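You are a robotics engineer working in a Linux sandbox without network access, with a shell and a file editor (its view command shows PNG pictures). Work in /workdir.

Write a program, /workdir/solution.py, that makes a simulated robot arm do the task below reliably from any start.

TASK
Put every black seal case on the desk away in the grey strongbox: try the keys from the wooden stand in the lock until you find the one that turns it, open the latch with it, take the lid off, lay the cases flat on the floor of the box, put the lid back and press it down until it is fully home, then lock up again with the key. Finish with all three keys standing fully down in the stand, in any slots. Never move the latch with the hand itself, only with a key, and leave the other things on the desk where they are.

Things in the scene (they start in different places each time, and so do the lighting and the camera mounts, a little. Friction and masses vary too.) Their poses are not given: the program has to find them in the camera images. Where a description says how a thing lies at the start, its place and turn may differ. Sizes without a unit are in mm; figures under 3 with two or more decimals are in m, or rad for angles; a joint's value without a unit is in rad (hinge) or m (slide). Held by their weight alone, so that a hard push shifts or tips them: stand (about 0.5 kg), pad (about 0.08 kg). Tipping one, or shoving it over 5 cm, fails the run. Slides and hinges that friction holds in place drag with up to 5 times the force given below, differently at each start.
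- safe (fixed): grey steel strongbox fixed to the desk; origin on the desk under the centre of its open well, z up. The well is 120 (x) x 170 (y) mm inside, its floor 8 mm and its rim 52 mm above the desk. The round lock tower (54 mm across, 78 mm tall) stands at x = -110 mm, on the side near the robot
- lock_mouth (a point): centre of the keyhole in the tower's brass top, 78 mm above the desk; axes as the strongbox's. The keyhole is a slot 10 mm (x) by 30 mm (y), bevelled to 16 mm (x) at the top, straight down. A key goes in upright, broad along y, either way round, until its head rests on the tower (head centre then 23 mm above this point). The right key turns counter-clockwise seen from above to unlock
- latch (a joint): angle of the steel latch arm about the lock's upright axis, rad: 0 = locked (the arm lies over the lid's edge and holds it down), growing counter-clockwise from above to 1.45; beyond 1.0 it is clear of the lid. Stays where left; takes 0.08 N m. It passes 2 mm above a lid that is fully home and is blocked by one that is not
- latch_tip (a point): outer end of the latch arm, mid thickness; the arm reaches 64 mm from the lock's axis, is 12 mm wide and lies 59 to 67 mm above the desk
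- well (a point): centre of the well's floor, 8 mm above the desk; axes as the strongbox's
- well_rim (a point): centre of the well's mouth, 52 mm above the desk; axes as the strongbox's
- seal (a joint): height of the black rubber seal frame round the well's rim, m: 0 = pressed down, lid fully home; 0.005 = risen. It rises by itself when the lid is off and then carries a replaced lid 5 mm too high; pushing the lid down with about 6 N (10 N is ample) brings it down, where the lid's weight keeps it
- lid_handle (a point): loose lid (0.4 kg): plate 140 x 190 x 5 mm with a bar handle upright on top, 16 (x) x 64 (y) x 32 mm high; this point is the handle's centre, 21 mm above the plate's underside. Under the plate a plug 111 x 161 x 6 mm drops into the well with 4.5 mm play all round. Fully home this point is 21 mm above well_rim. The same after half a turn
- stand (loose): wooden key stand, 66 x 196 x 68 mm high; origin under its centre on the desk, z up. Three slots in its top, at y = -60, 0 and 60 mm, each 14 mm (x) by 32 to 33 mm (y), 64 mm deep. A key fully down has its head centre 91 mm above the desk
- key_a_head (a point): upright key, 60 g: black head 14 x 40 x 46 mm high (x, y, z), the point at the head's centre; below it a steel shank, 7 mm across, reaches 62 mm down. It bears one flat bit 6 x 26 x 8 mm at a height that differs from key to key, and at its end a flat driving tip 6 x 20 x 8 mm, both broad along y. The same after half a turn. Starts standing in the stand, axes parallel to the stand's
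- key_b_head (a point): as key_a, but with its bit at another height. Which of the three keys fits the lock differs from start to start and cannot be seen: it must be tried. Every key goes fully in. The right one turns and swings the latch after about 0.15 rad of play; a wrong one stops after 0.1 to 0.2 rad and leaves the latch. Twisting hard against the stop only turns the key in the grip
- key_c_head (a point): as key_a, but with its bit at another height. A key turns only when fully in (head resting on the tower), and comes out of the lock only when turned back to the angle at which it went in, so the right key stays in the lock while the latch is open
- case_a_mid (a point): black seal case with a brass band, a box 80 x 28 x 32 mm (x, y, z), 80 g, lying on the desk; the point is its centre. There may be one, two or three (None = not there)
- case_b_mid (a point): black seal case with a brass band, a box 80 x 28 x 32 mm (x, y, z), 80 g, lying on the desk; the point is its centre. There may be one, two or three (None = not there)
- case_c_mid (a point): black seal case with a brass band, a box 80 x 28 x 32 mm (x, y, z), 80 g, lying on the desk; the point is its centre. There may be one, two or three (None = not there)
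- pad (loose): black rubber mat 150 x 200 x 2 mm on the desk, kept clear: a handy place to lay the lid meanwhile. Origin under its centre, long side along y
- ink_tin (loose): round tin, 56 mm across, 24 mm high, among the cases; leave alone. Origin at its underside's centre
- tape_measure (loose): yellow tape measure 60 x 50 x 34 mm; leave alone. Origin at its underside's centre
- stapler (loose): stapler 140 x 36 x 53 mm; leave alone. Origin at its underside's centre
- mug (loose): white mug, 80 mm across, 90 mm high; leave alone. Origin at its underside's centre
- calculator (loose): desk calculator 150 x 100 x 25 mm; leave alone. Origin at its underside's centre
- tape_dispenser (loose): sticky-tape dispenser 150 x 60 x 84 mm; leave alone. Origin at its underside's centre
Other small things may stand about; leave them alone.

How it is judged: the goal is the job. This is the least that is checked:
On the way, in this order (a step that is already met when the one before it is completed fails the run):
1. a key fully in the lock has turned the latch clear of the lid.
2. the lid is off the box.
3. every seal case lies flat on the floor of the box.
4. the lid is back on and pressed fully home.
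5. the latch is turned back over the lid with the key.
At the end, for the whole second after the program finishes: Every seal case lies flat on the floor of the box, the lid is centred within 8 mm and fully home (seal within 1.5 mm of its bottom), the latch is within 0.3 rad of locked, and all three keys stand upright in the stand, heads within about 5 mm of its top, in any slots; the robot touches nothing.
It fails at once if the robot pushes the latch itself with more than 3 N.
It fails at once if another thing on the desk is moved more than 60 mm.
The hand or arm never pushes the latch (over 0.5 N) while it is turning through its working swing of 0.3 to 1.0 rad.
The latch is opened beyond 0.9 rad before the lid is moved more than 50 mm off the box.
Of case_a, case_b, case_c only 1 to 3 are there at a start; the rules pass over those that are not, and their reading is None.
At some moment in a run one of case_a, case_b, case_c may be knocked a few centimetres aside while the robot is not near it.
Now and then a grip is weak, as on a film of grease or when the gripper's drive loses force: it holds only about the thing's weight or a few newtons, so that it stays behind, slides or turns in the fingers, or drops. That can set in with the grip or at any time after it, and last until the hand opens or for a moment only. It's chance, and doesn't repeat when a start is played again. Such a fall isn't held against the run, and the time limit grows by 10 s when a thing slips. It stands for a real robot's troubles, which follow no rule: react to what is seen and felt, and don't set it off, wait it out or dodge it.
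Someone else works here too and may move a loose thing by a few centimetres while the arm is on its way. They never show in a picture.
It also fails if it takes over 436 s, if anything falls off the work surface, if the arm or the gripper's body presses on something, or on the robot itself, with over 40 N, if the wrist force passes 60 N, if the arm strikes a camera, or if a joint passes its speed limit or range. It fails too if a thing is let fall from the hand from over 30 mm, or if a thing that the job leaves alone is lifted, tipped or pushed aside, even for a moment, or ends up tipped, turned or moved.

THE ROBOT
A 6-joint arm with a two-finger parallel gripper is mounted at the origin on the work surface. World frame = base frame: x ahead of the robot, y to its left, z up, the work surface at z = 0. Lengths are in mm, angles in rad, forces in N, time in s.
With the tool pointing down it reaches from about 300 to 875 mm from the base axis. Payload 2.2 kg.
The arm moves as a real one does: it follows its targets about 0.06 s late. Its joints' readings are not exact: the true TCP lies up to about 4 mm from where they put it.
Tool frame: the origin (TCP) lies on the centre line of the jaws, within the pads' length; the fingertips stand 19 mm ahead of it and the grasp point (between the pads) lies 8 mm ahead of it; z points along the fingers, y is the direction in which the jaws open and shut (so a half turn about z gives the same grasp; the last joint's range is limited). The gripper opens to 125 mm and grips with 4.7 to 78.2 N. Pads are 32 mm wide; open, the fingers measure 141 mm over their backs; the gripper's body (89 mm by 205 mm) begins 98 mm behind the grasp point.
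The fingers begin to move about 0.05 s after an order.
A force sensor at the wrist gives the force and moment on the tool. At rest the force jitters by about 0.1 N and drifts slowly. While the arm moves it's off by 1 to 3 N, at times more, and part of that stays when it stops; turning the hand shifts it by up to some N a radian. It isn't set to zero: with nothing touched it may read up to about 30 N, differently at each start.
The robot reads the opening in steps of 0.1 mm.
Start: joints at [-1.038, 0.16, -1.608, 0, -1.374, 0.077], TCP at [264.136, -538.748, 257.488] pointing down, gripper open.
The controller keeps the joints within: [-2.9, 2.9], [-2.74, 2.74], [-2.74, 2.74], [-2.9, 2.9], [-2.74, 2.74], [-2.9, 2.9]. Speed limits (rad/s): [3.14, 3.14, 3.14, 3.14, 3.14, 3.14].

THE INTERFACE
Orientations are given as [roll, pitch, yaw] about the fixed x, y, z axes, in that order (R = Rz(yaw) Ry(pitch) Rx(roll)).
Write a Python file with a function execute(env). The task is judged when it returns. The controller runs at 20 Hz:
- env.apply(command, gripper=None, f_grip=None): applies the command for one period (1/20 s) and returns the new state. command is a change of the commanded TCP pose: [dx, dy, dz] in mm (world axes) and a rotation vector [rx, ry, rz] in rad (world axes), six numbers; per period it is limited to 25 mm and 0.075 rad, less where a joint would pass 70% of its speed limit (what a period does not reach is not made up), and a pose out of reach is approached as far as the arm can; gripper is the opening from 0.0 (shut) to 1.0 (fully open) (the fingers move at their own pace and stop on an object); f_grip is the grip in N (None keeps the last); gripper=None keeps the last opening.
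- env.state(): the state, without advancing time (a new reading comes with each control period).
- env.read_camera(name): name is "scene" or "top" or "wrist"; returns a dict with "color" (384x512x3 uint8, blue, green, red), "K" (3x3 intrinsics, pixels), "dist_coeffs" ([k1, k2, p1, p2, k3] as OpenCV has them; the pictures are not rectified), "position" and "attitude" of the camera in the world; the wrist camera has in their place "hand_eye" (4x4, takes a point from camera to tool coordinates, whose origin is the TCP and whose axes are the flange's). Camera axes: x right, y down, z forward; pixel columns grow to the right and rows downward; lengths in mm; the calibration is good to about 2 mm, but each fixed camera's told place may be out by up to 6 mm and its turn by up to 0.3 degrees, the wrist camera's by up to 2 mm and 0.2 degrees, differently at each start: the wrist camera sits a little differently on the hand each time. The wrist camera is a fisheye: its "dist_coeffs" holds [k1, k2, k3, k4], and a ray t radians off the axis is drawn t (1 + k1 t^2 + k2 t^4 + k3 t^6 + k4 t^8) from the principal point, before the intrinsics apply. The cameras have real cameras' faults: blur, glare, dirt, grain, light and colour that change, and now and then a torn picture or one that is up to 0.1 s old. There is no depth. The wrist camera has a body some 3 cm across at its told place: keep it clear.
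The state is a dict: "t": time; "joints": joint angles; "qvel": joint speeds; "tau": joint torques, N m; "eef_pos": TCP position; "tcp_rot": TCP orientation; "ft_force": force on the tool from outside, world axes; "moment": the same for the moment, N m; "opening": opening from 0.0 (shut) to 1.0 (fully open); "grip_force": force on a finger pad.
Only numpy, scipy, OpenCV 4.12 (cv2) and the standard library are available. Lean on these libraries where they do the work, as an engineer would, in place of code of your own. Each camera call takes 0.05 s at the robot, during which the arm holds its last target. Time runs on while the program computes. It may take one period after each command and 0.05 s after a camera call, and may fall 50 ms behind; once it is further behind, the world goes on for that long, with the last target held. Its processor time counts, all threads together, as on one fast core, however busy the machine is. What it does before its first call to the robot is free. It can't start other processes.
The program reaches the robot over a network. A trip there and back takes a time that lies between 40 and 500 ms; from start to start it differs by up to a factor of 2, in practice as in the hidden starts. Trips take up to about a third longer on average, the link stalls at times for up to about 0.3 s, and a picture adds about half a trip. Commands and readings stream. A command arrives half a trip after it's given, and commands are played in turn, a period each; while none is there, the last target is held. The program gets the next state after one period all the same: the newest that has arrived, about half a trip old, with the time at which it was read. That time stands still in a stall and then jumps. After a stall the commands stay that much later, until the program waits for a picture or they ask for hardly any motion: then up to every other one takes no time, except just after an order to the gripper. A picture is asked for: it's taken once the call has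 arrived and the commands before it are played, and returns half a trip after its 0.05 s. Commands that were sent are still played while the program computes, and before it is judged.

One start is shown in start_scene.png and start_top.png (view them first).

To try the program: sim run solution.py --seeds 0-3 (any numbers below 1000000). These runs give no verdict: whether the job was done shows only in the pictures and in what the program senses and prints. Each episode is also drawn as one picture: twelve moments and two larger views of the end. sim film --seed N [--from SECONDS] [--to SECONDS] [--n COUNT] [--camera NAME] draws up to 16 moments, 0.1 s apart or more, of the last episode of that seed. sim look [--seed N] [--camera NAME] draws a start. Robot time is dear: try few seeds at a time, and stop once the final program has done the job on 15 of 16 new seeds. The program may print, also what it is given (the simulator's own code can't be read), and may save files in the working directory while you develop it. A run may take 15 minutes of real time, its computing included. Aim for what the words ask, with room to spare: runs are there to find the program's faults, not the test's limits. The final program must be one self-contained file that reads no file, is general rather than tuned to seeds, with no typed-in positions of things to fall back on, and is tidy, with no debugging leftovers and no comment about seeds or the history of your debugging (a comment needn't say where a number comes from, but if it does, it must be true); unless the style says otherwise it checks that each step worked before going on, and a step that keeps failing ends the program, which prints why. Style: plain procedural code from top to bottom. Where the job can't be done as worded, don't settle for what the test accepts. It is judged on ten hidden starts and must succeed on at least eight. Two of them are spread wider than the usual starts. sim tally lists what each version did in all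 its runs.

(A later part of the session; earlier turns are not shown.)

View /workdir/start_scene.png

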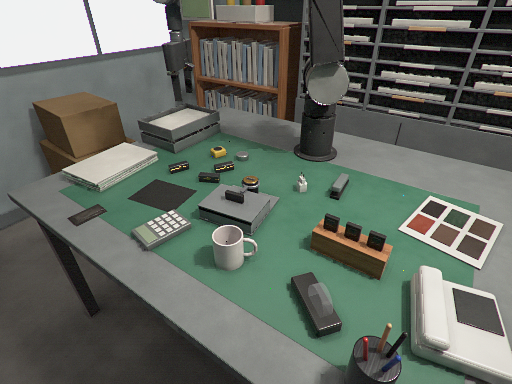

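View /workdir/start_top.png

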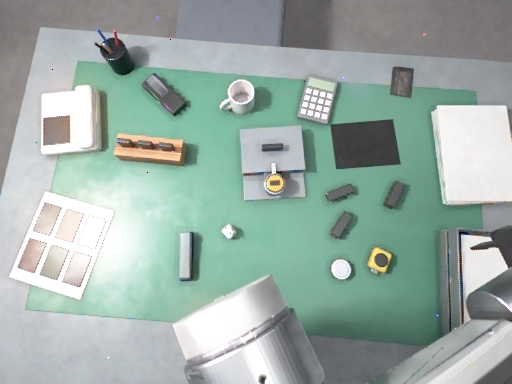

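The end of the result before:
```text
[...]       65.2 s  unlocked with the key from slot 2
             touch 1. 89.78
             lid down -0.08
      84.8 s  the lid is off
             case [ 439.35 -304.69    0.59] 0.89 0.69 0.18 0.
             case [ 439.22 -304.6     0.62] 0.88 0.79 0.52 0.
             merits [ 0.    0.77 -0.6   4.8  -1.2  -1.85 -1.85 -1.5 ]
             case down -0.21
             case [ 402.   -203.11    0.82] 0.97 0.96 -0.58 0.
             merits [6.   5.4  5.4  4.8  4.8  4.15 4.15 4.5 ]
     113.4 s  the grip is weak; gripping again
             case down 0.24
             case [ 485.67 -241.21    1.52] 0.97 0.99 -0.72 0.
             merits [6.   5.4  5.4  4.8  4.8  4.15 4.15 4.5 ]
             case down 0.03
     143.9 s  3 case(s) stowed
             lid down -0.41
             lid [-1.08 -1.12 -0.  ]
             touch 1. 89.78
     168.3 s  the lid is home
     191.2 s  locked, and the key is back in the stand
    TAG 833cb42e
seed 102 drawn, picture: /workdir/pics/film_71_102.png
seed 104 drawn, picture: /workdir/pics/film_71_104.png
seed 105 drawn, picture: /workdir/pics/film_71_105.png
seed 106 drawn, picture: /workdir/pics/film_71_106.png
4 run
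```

```bash
cd /workdir && grep -c debug solution.py; awk 'length>120' solution.py; sim run solution.py --seeds 200-203 | tee -a final_runs.txt
```

```bash
cd /workdir && sim run solution.py --seeds 204-207 | tee -a final_runs.txt; cat > ends.py <<'P'
import sys,glob,cv2,numpy as np,re
ims=[]
for s in sys.argv[1:]:
    f=max(glob.glob(f'pics/film_*_{s}.png'),key=lambda f:int(f.split('_')[1])); im=cv2.imread(f)
    e=im[675:].copy(); e=np.hstack([cv2.resize(im[:225,:300],(600,450),interpolation=cv2.INTER_CUBIC),e]); cv2.putText(e,s,(10,60),0,1.2,(0,255,255),2); ims.append(e)
cv2.imwrite('m.png',np.vstack(ims))
P
python3 ends.py 200 201 202 203; cp m.png m1.png; python3 ends.py 204 205 206 207
```

```text
0
seed 200: ran (182.52 s, 0.56 s of it while the program computed)
  peaks (forces smoothed over 0.04 s; joint_speed as a share of its limit): {'wrist_N': 23.56, 'joint_speed': 0.53}
  printed:
      33.5 s  the key from slot 1 does not fit
      60.2 s  the key from slot 2 does not fit
      92.0 s  unlocked with the key from slot 3
     111.6 s  the lid is off
     120.2 s  the grip is weak; gripping again
     133.3 s  1 case(s) stowed
     157.9 s  the lid is home
     181.0 s  locked, and the key is back in the stand
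seed 201: ran (199.09 s, 0.75 s of it while the program computed)
  peaks (forces smoothed over 0.04 s; joint_speed as a share of its limit): {'wrist_N': 23.66, 'joint_speed': 0.53}; upsets: ['case_b knocked at 11.5 s']
  printed:
      32.1 s  the key from slot 1 does not fit
      57.2 s  the key from slot 2 does not fit
      87.0 s  unlocked with the key from slot 3
     106.1 s  the lid is off
     151.4 s  2 case(s) stowed
     175.4 s  the lid is home
     197.6 s  locked, and the key is back in the stand
seed 202: ran (191.65 s, 0.78 s of it while the program computed)
  peaks (forces smoothed over 0.04 s; joint_speed as a share of its limit): {'wrist_N': 26.13, 'joint_speed': 0.53}; upsets: ['case_c knocked at 22.6 s']
  printed:
      37.8 s  the key from slot 1 does not fit
      74.0 s  unlocked with the key from slot 2
      96.2 s  the lid is off
     137.3 s  1 case(s) stowed
     164.2 s  the lid is home
     190.1 s  locked, and the key is back in the stand
seed 203: ran (190.04 s, 0.57 s of it while the program computed)
  peaks (forces smoothed over 0.04 s; joint_speed as a share of its limit): {'wrist_N': 27.21, 'joint_speed': 0.53}; upsets: ['case_b knocked at 18.4 s', 'case_a was moved 23 mm at 64.9 s']
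  printed:
      42.4 s  unlocked with the key from slot 1
      63.1 s  the lid is off
      74.4 s  a case slipped
     109.7 s  a case slipped
     138.3 s  2 case(s) stowed
     164.2 s  the lid is home
     188.5 s  locked, and the key is back in the stand
seed 200 drawn, picture: /workdir/pics/film_75_200.png
seed 201 drawn, picture: /workdir/pics/film_75_201.png
seed 202 drawn, picture: /workdir/pics/film_75_202.png
seed 203 drawn, picture: /workdir/pics/film_75_203.png
4 run
```

```text
seed 204: ran (150.26 s, 0.57 s of it while the program computed)
  peaks (forces smoothed over 0.04 s; joint_speed as a share of its limit): {'wrist_N': 22.84, 'joint_speed': 0.53}; upsets: ['case_a knocked at 25.4 s']
  printed:
      35.8 s  unlocked with the key from slot 1
      54.4 s  the lid is off
     104.6 s  3 case(s) stowed
     127.5 s  the lid is home
     148.8 s  locked, and the key is back in the stand
seed 205: ran (169.63 s, 0.86 s of it while the program computed)
  peaks (forces smoothed over 0.04 s; joint_speed as a share of its limit): {'wrist_N': 26.12, 'joint_speed': 0.53}; upsets: ['case_a was moved 21 mm at 5.7 s', 'case_a knocked at 51.7 s']
  printed:
      32.1 s  the key from slot 1 does not fit
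      62.8 s  unlocked with the key from slot 2
      81.2 s  the lid is off
     122.5 s  1 case(s) stowed
     145.8 s  the lid is home
     168.2 s  locked, and the key is back in the stand
seed 206: ran (185.4 s, 0.58 s of it while the program computed)
  peaks (forces smoothed over 0.04 s; joint_speed as a share of its limit): {'wrist_N': 27.73, 'joint_speed': 0.53}; upsets: ['case_b knocked at 63.9 s', 'case_a was moved 22 mm at 76.2 s']
  printed:
      31.8 s  the key from slot 1 does not fit
      61.5 s  unlocked with the key from slot 2
      80.3 s  the lid is off
     137.9 s  3 case(s) stowed
     161.9 s  the lid is home
     183.9 s  locked, and the key is back in the stand
seed 207: ran (259.84 s, 0.72 s of it while the program computed)
  peaks (forces smoothed over 0.04 s; joint_speed as a share of its limit): {'wrist_N': 26.26, 'joint_speed': 0.53}; upsets: ['case_a was moved 16 mm at 6.9 s', 'case_b knocked at 49.1 s']
  printed:
      38.7 s  the key from slot 1 does not fit
      70.8 s  the key from slot 2 does not fit
     108.9 s  unlocked with the key from slot 3
     131.9 s  the lid is off
     204.0 s  3 case(s) stowed
     231.0 s  the lid is home
     258.2 s  locked, and the key is back in the stand
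seed 204 drawn, picture: /workdir/pics/film_79_204.png
seed 205 drawn, picture: /workdir/pics/film_79_205.png
seed 206 drawn, picture: /workdir/pics/film_79_206.png
seed 207 drawn, picture: /workdir/pics/film_79_207.png
4 run
```

View /workdir/m1.png

View /workdir/m.png

```bash
cd /workdir && sim tally | tail -5; sim film --seed 203 --from 68 --to 128 --n 16 --camera wrist
```

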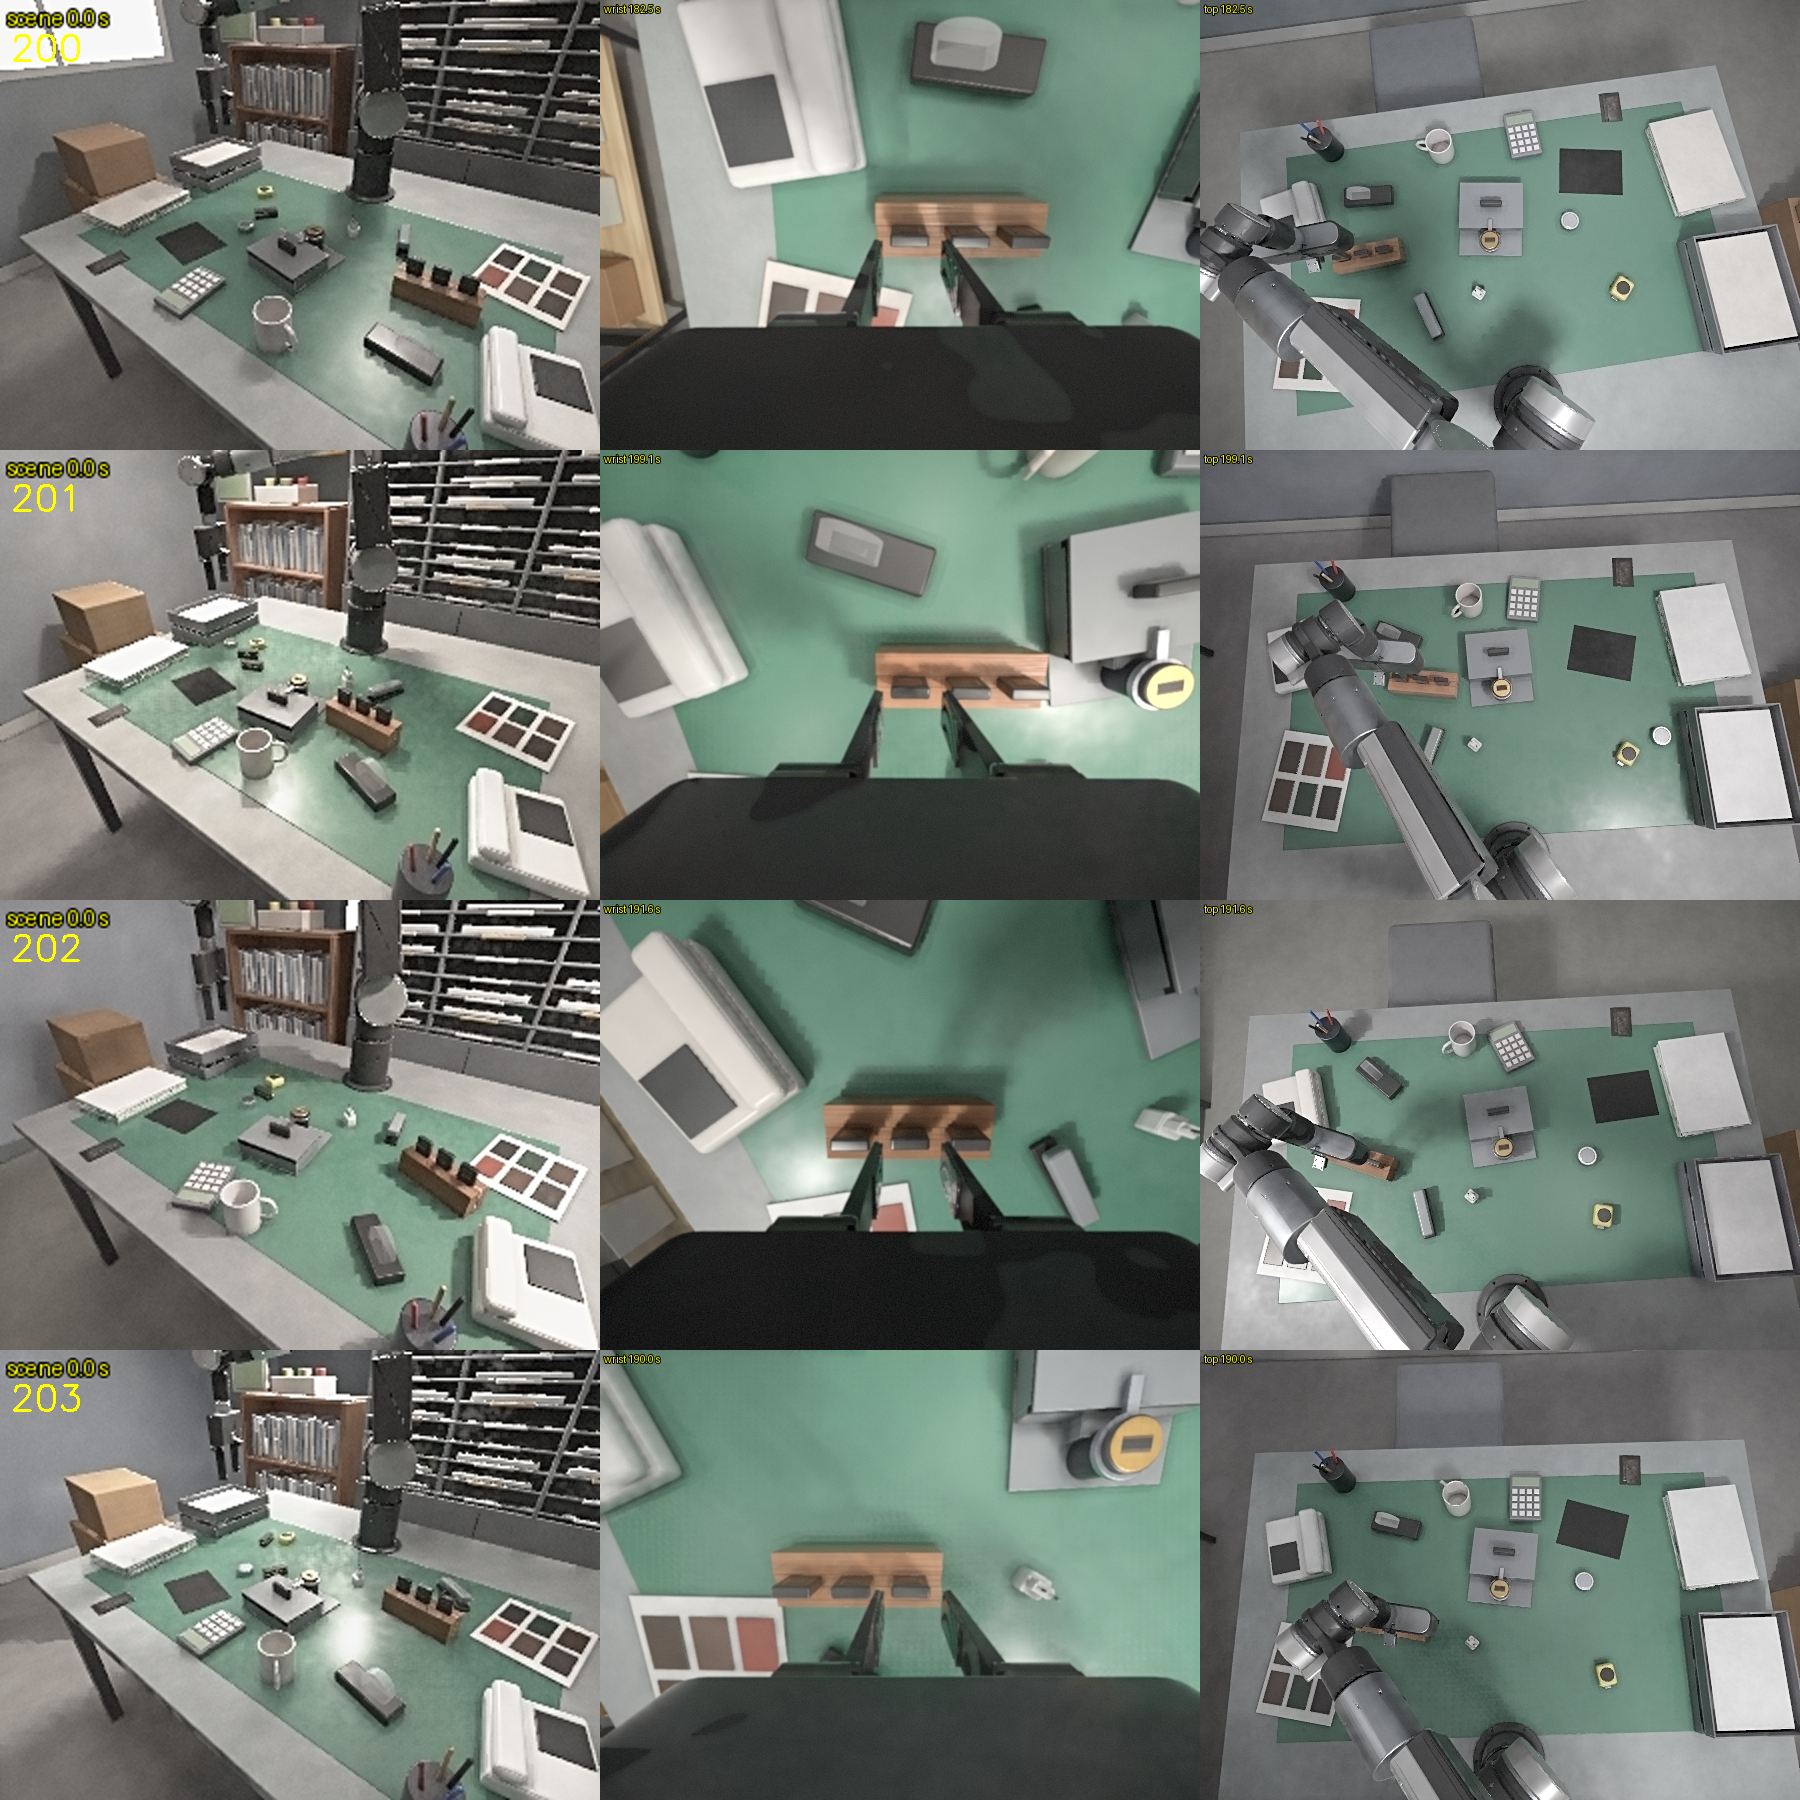

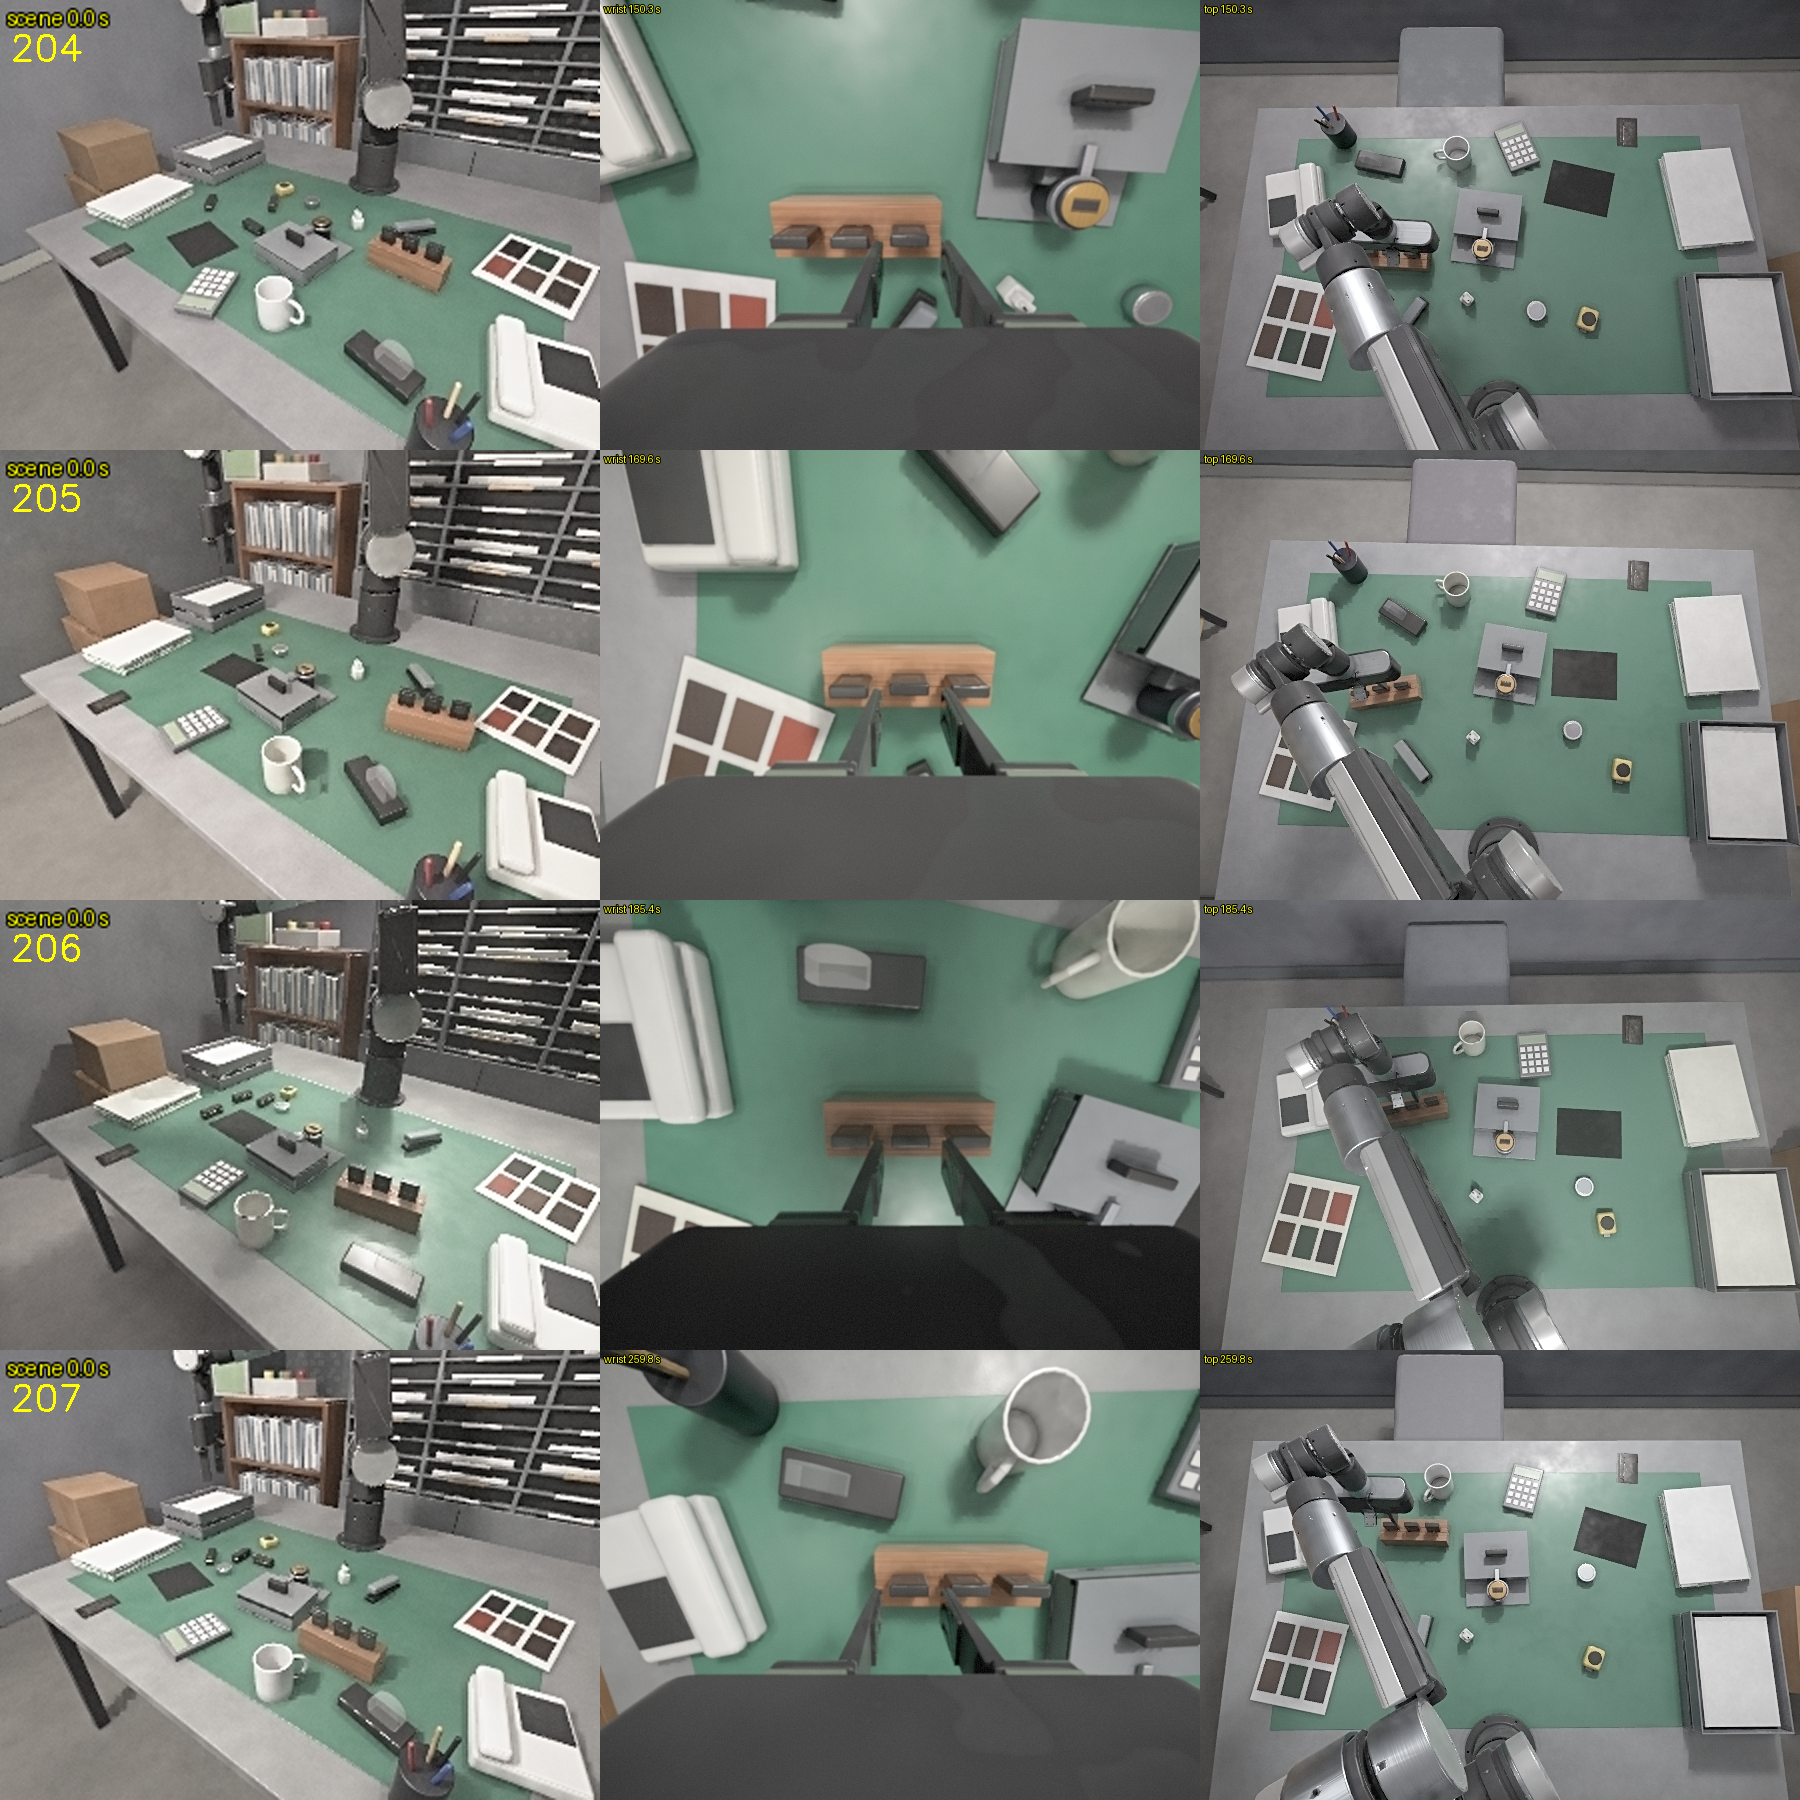

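```text
version 10, dev.py: 4 runs, on seeds 0,41-43; peak wrist force 29 N, highest fall 125 mm, largest shift of a thing to be left alone 13 mm
version 11, solution.py: 5 runs, on seeds 42,100-103; peak wrist force 55 N, highest fall 0 mm, largest shift of a thing to be left alone 7 mm
version 12, dev.py: 1 runs, on seeds 102; peak wrist force 55 N, highest fall 0 mm, largest shift of a thing to be left alone 7 mm
version 13, dev.py: 4 runs, on seeds 102,104-106; peak wrist force 25 N, highest fall 0 mm, largest shift of a thing to be left alone 2 mm
version 14, solution.py as it stands: 8 runs, on seeds 200-207; peak wrist force 28 N, highest fall 1 mm, largest shift of a thing to be left alone 5 mm
picture: /workdir/pics/part_1_203.png
```

View /workdir/pics/part_1_203.png

```bash
cd /workdir && sim tally --help 2>&1 | head -20; sim --help 2>&1 | head -30
```

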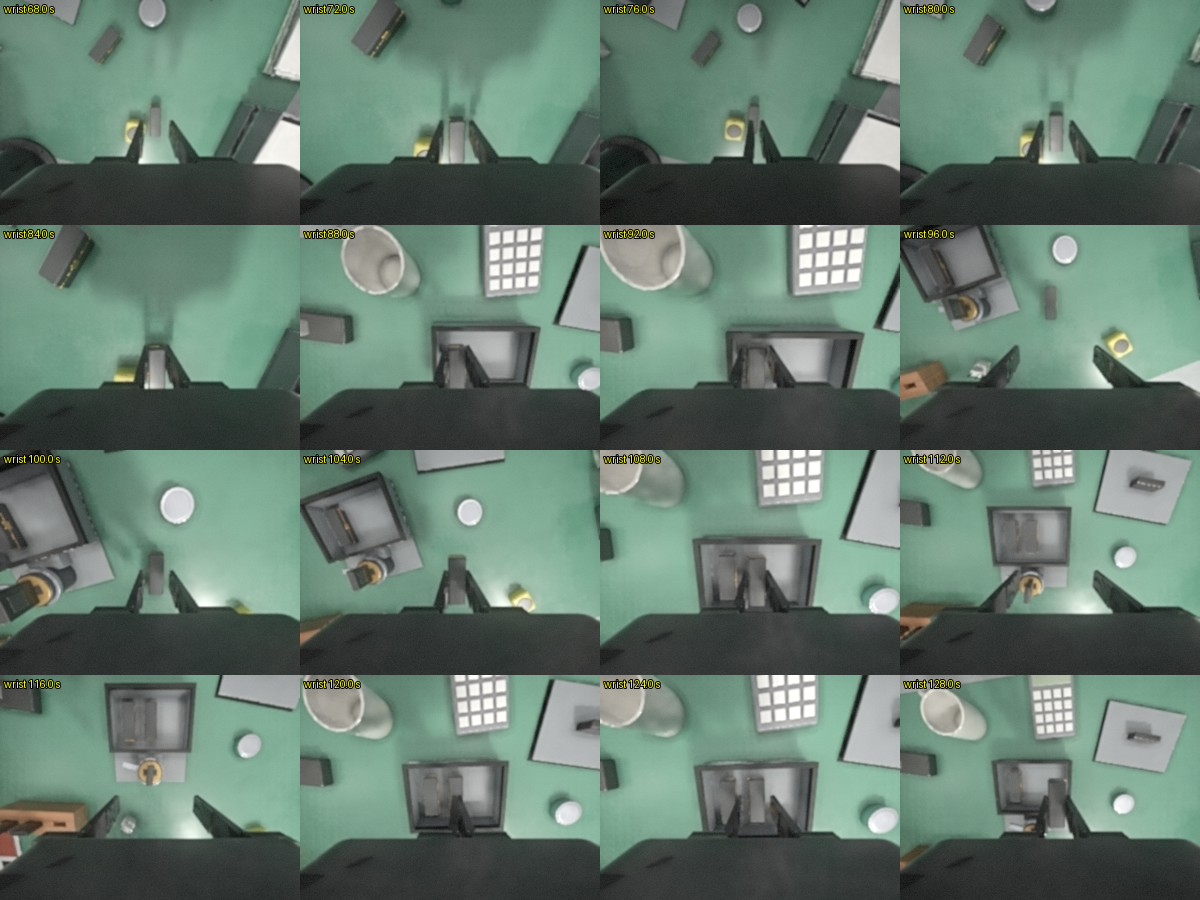

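```text
usage: sim tally [-h] [program]

positional arguments:
  program

options:
  -h, --help  show this help message and exit
usage: sim [-h] {run,look,film,tally} ...

positional arguments:
  {run,look,film,tally}

options:
  -h, --help            show this help message and exit
```

```bash
cd /workdir && sim film --seed 202 --from 0 --to 135 --n 4 --camera top; python3 -c "
import cv2,glob
for f in glob.glob('pics/part_*_202.png'): print(f,cv2.imread(f).shape)"; sim film --seed 202 --from 97 --to 127 --n 16 --camera wrist
```

```text
picture: /workdir/pics/part_2_202.png
pics/part_2_202.png (900, 1200, 3)
picture: /workdir/pics/part_3_202.png
```

View /workdir/pics/part_2_202.png

View /workdir/pics/part_3_202.png

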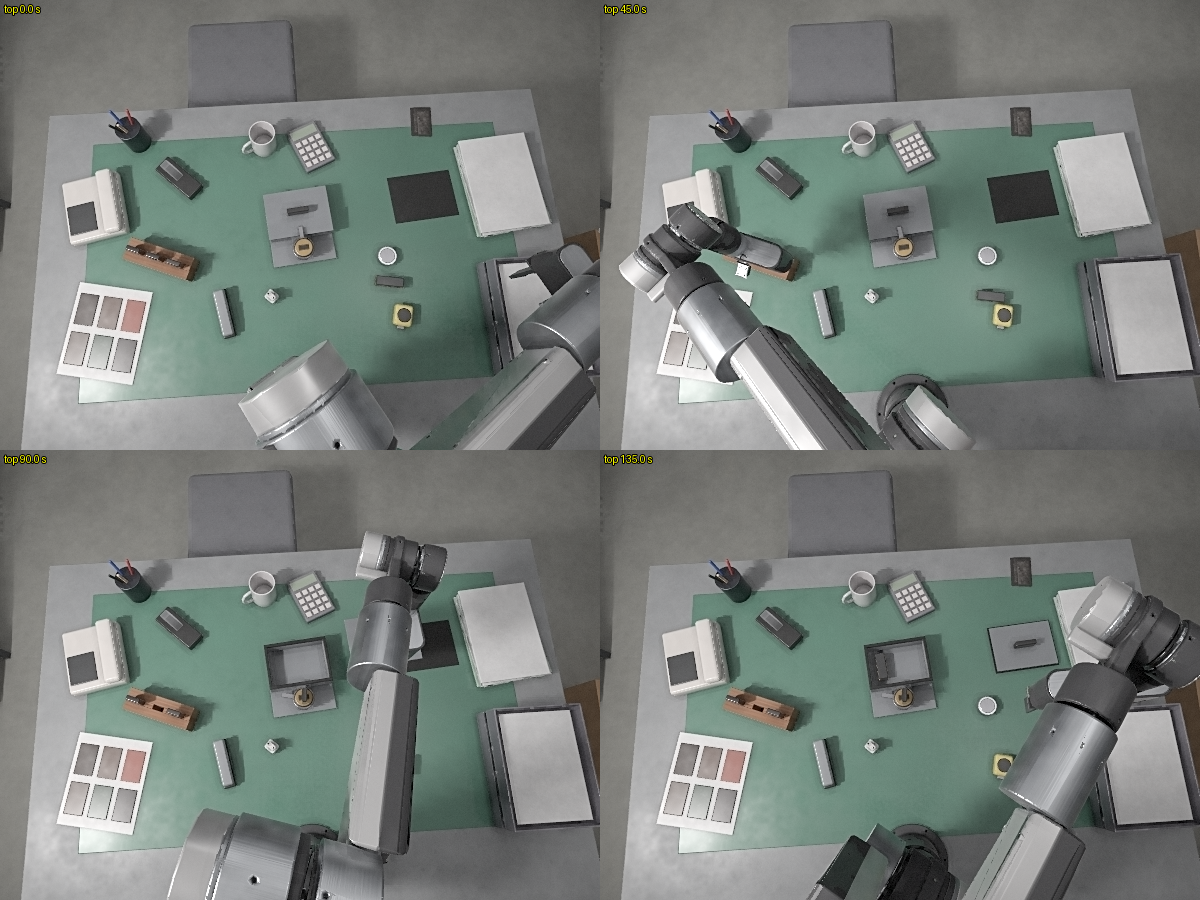

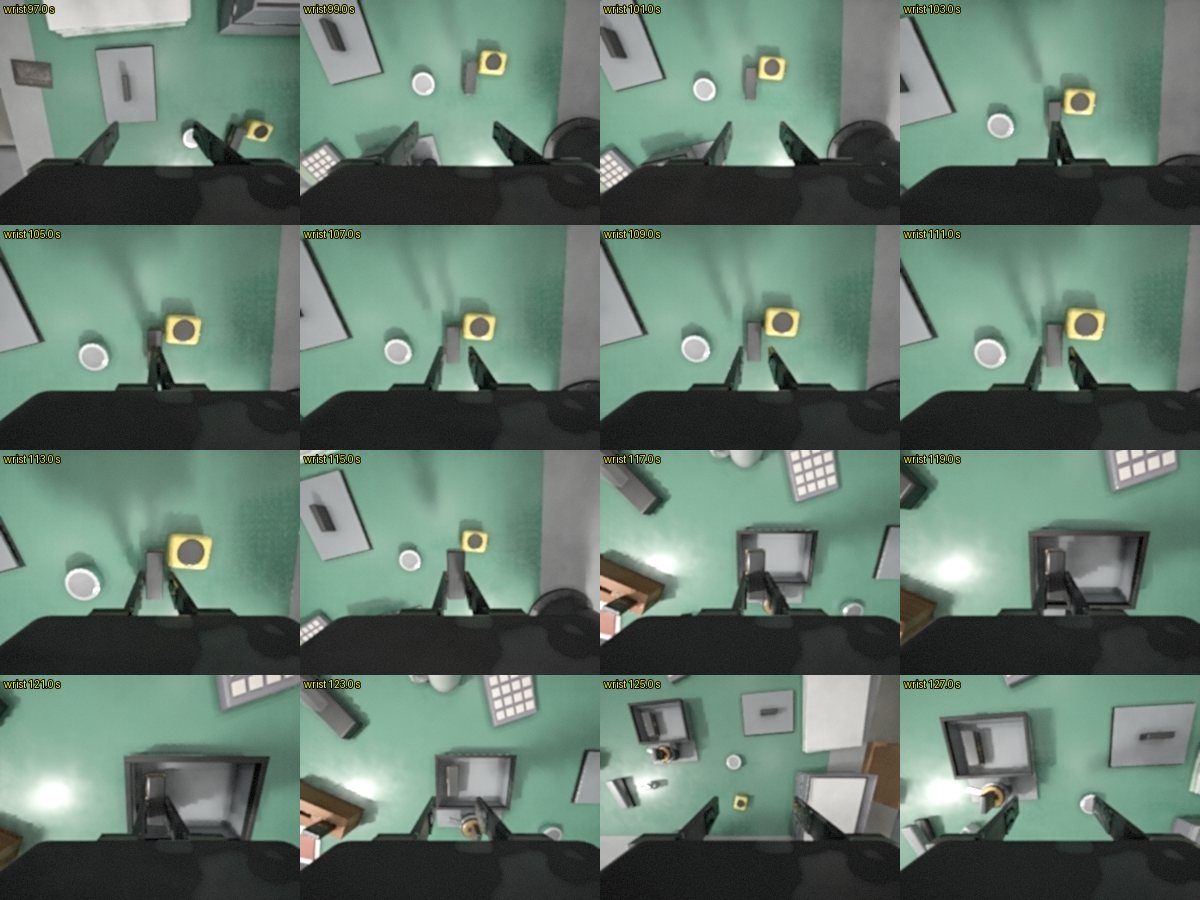

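```bash
cd /workdir && cat > shift.py <<'P'
import subprocess,cv2,numpy as np,sys
D=eval(sys.argv[1])
for s,(t1,t2,*pts) in D.items():
    fr=[]
    for a,b in ((0,t1),(t1,t2)):
        f=subprocess.run(f'sim film --seed {s} --from {a} --to {b} --n 2 --camera top',shell=True,capture_output=True,text=True).stdout.split()[-1]
        im=cv2.imread(f); w=im.shape[1]//2; im=im[:w*3//4]; fr+=[cv2.resize(im[:,:w],(600,450)),cv2.resize(im[:,w:],(600,450))]
    out=[]
    for x,y in pts:
        c=[cv2.resize(cv2.cvtColor(f[y-18:y+19,x-18:x+19],cv2.COLOR_BGR2GRAY),None,fx=8,fy=8,interpolation=cv2.INTER_CUBIC) for f in fr]
        T=c[3][56:-56,56:-56]; r=[cv2.minMaxLoc(cv2.matchTemplate(k,T,cv2.TM_CCOEFF_NORMED)) for k in c]
        p=np.array([k[3] for k in r])/8*2.9
        out.append('before %.1f during %.1f (%.2f %.2f)'%(np.linalg.norm(p[1]-p[0]),np.linalg.norm(p[3]-p[2]),r[0][1],r[1][1]))
    print(s,out)
P
python3 shift.py "{200:(90,182,(369,220),(421,288)),201:(85,199,(461,285),(427,304)),202:(72,191,(387,255),(403,315)),203:(41,190,(384,231),(406,324)),204:(34,150,(336,310),(387,319)),205:(61,169,(372,281),(422,320)),206:(60,185,(384,286),(406,322)),207:(107,259,(386,222),(393,308))}"
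```

```text
200 ['before 0.0 during 0.0 (0.99 1.00)', 'before 0.0 during 0.0 (1.00 1.00)']
201 ['before 0.0 during 0.0 (0.98 1.00)', 'before 0.0 during 0.0 (1.00 1.00)']
202 ['before 0.0 during 0.0 (0.99 0.98)', 'before 0.4 during 0.0 (0.99 0.99)']
203 ['before 0.0 during 0.0 (1.00 1.00)', 'before 0.0 during 0.0 (0.99 1.00)']
204 ['before 0.0 during 0.0 (1.00 0.99)', 'before 0.0 during 0.0 (1.00 1.00)']
205 ['before 0.0 during 0.0 (0.99 1.00)', 'before 0.0 during 0.0 (1.00 1.00)']
206 ['before 0.0 during 0.0 (1.00 1.00)', 'before 0.0 during 0.0 (1.00 1.00)']
207 ['before 0.0 during 0.0 (1.00 1.00)', 'before 0.0 during 0.0 (1.00 1.00)']
```

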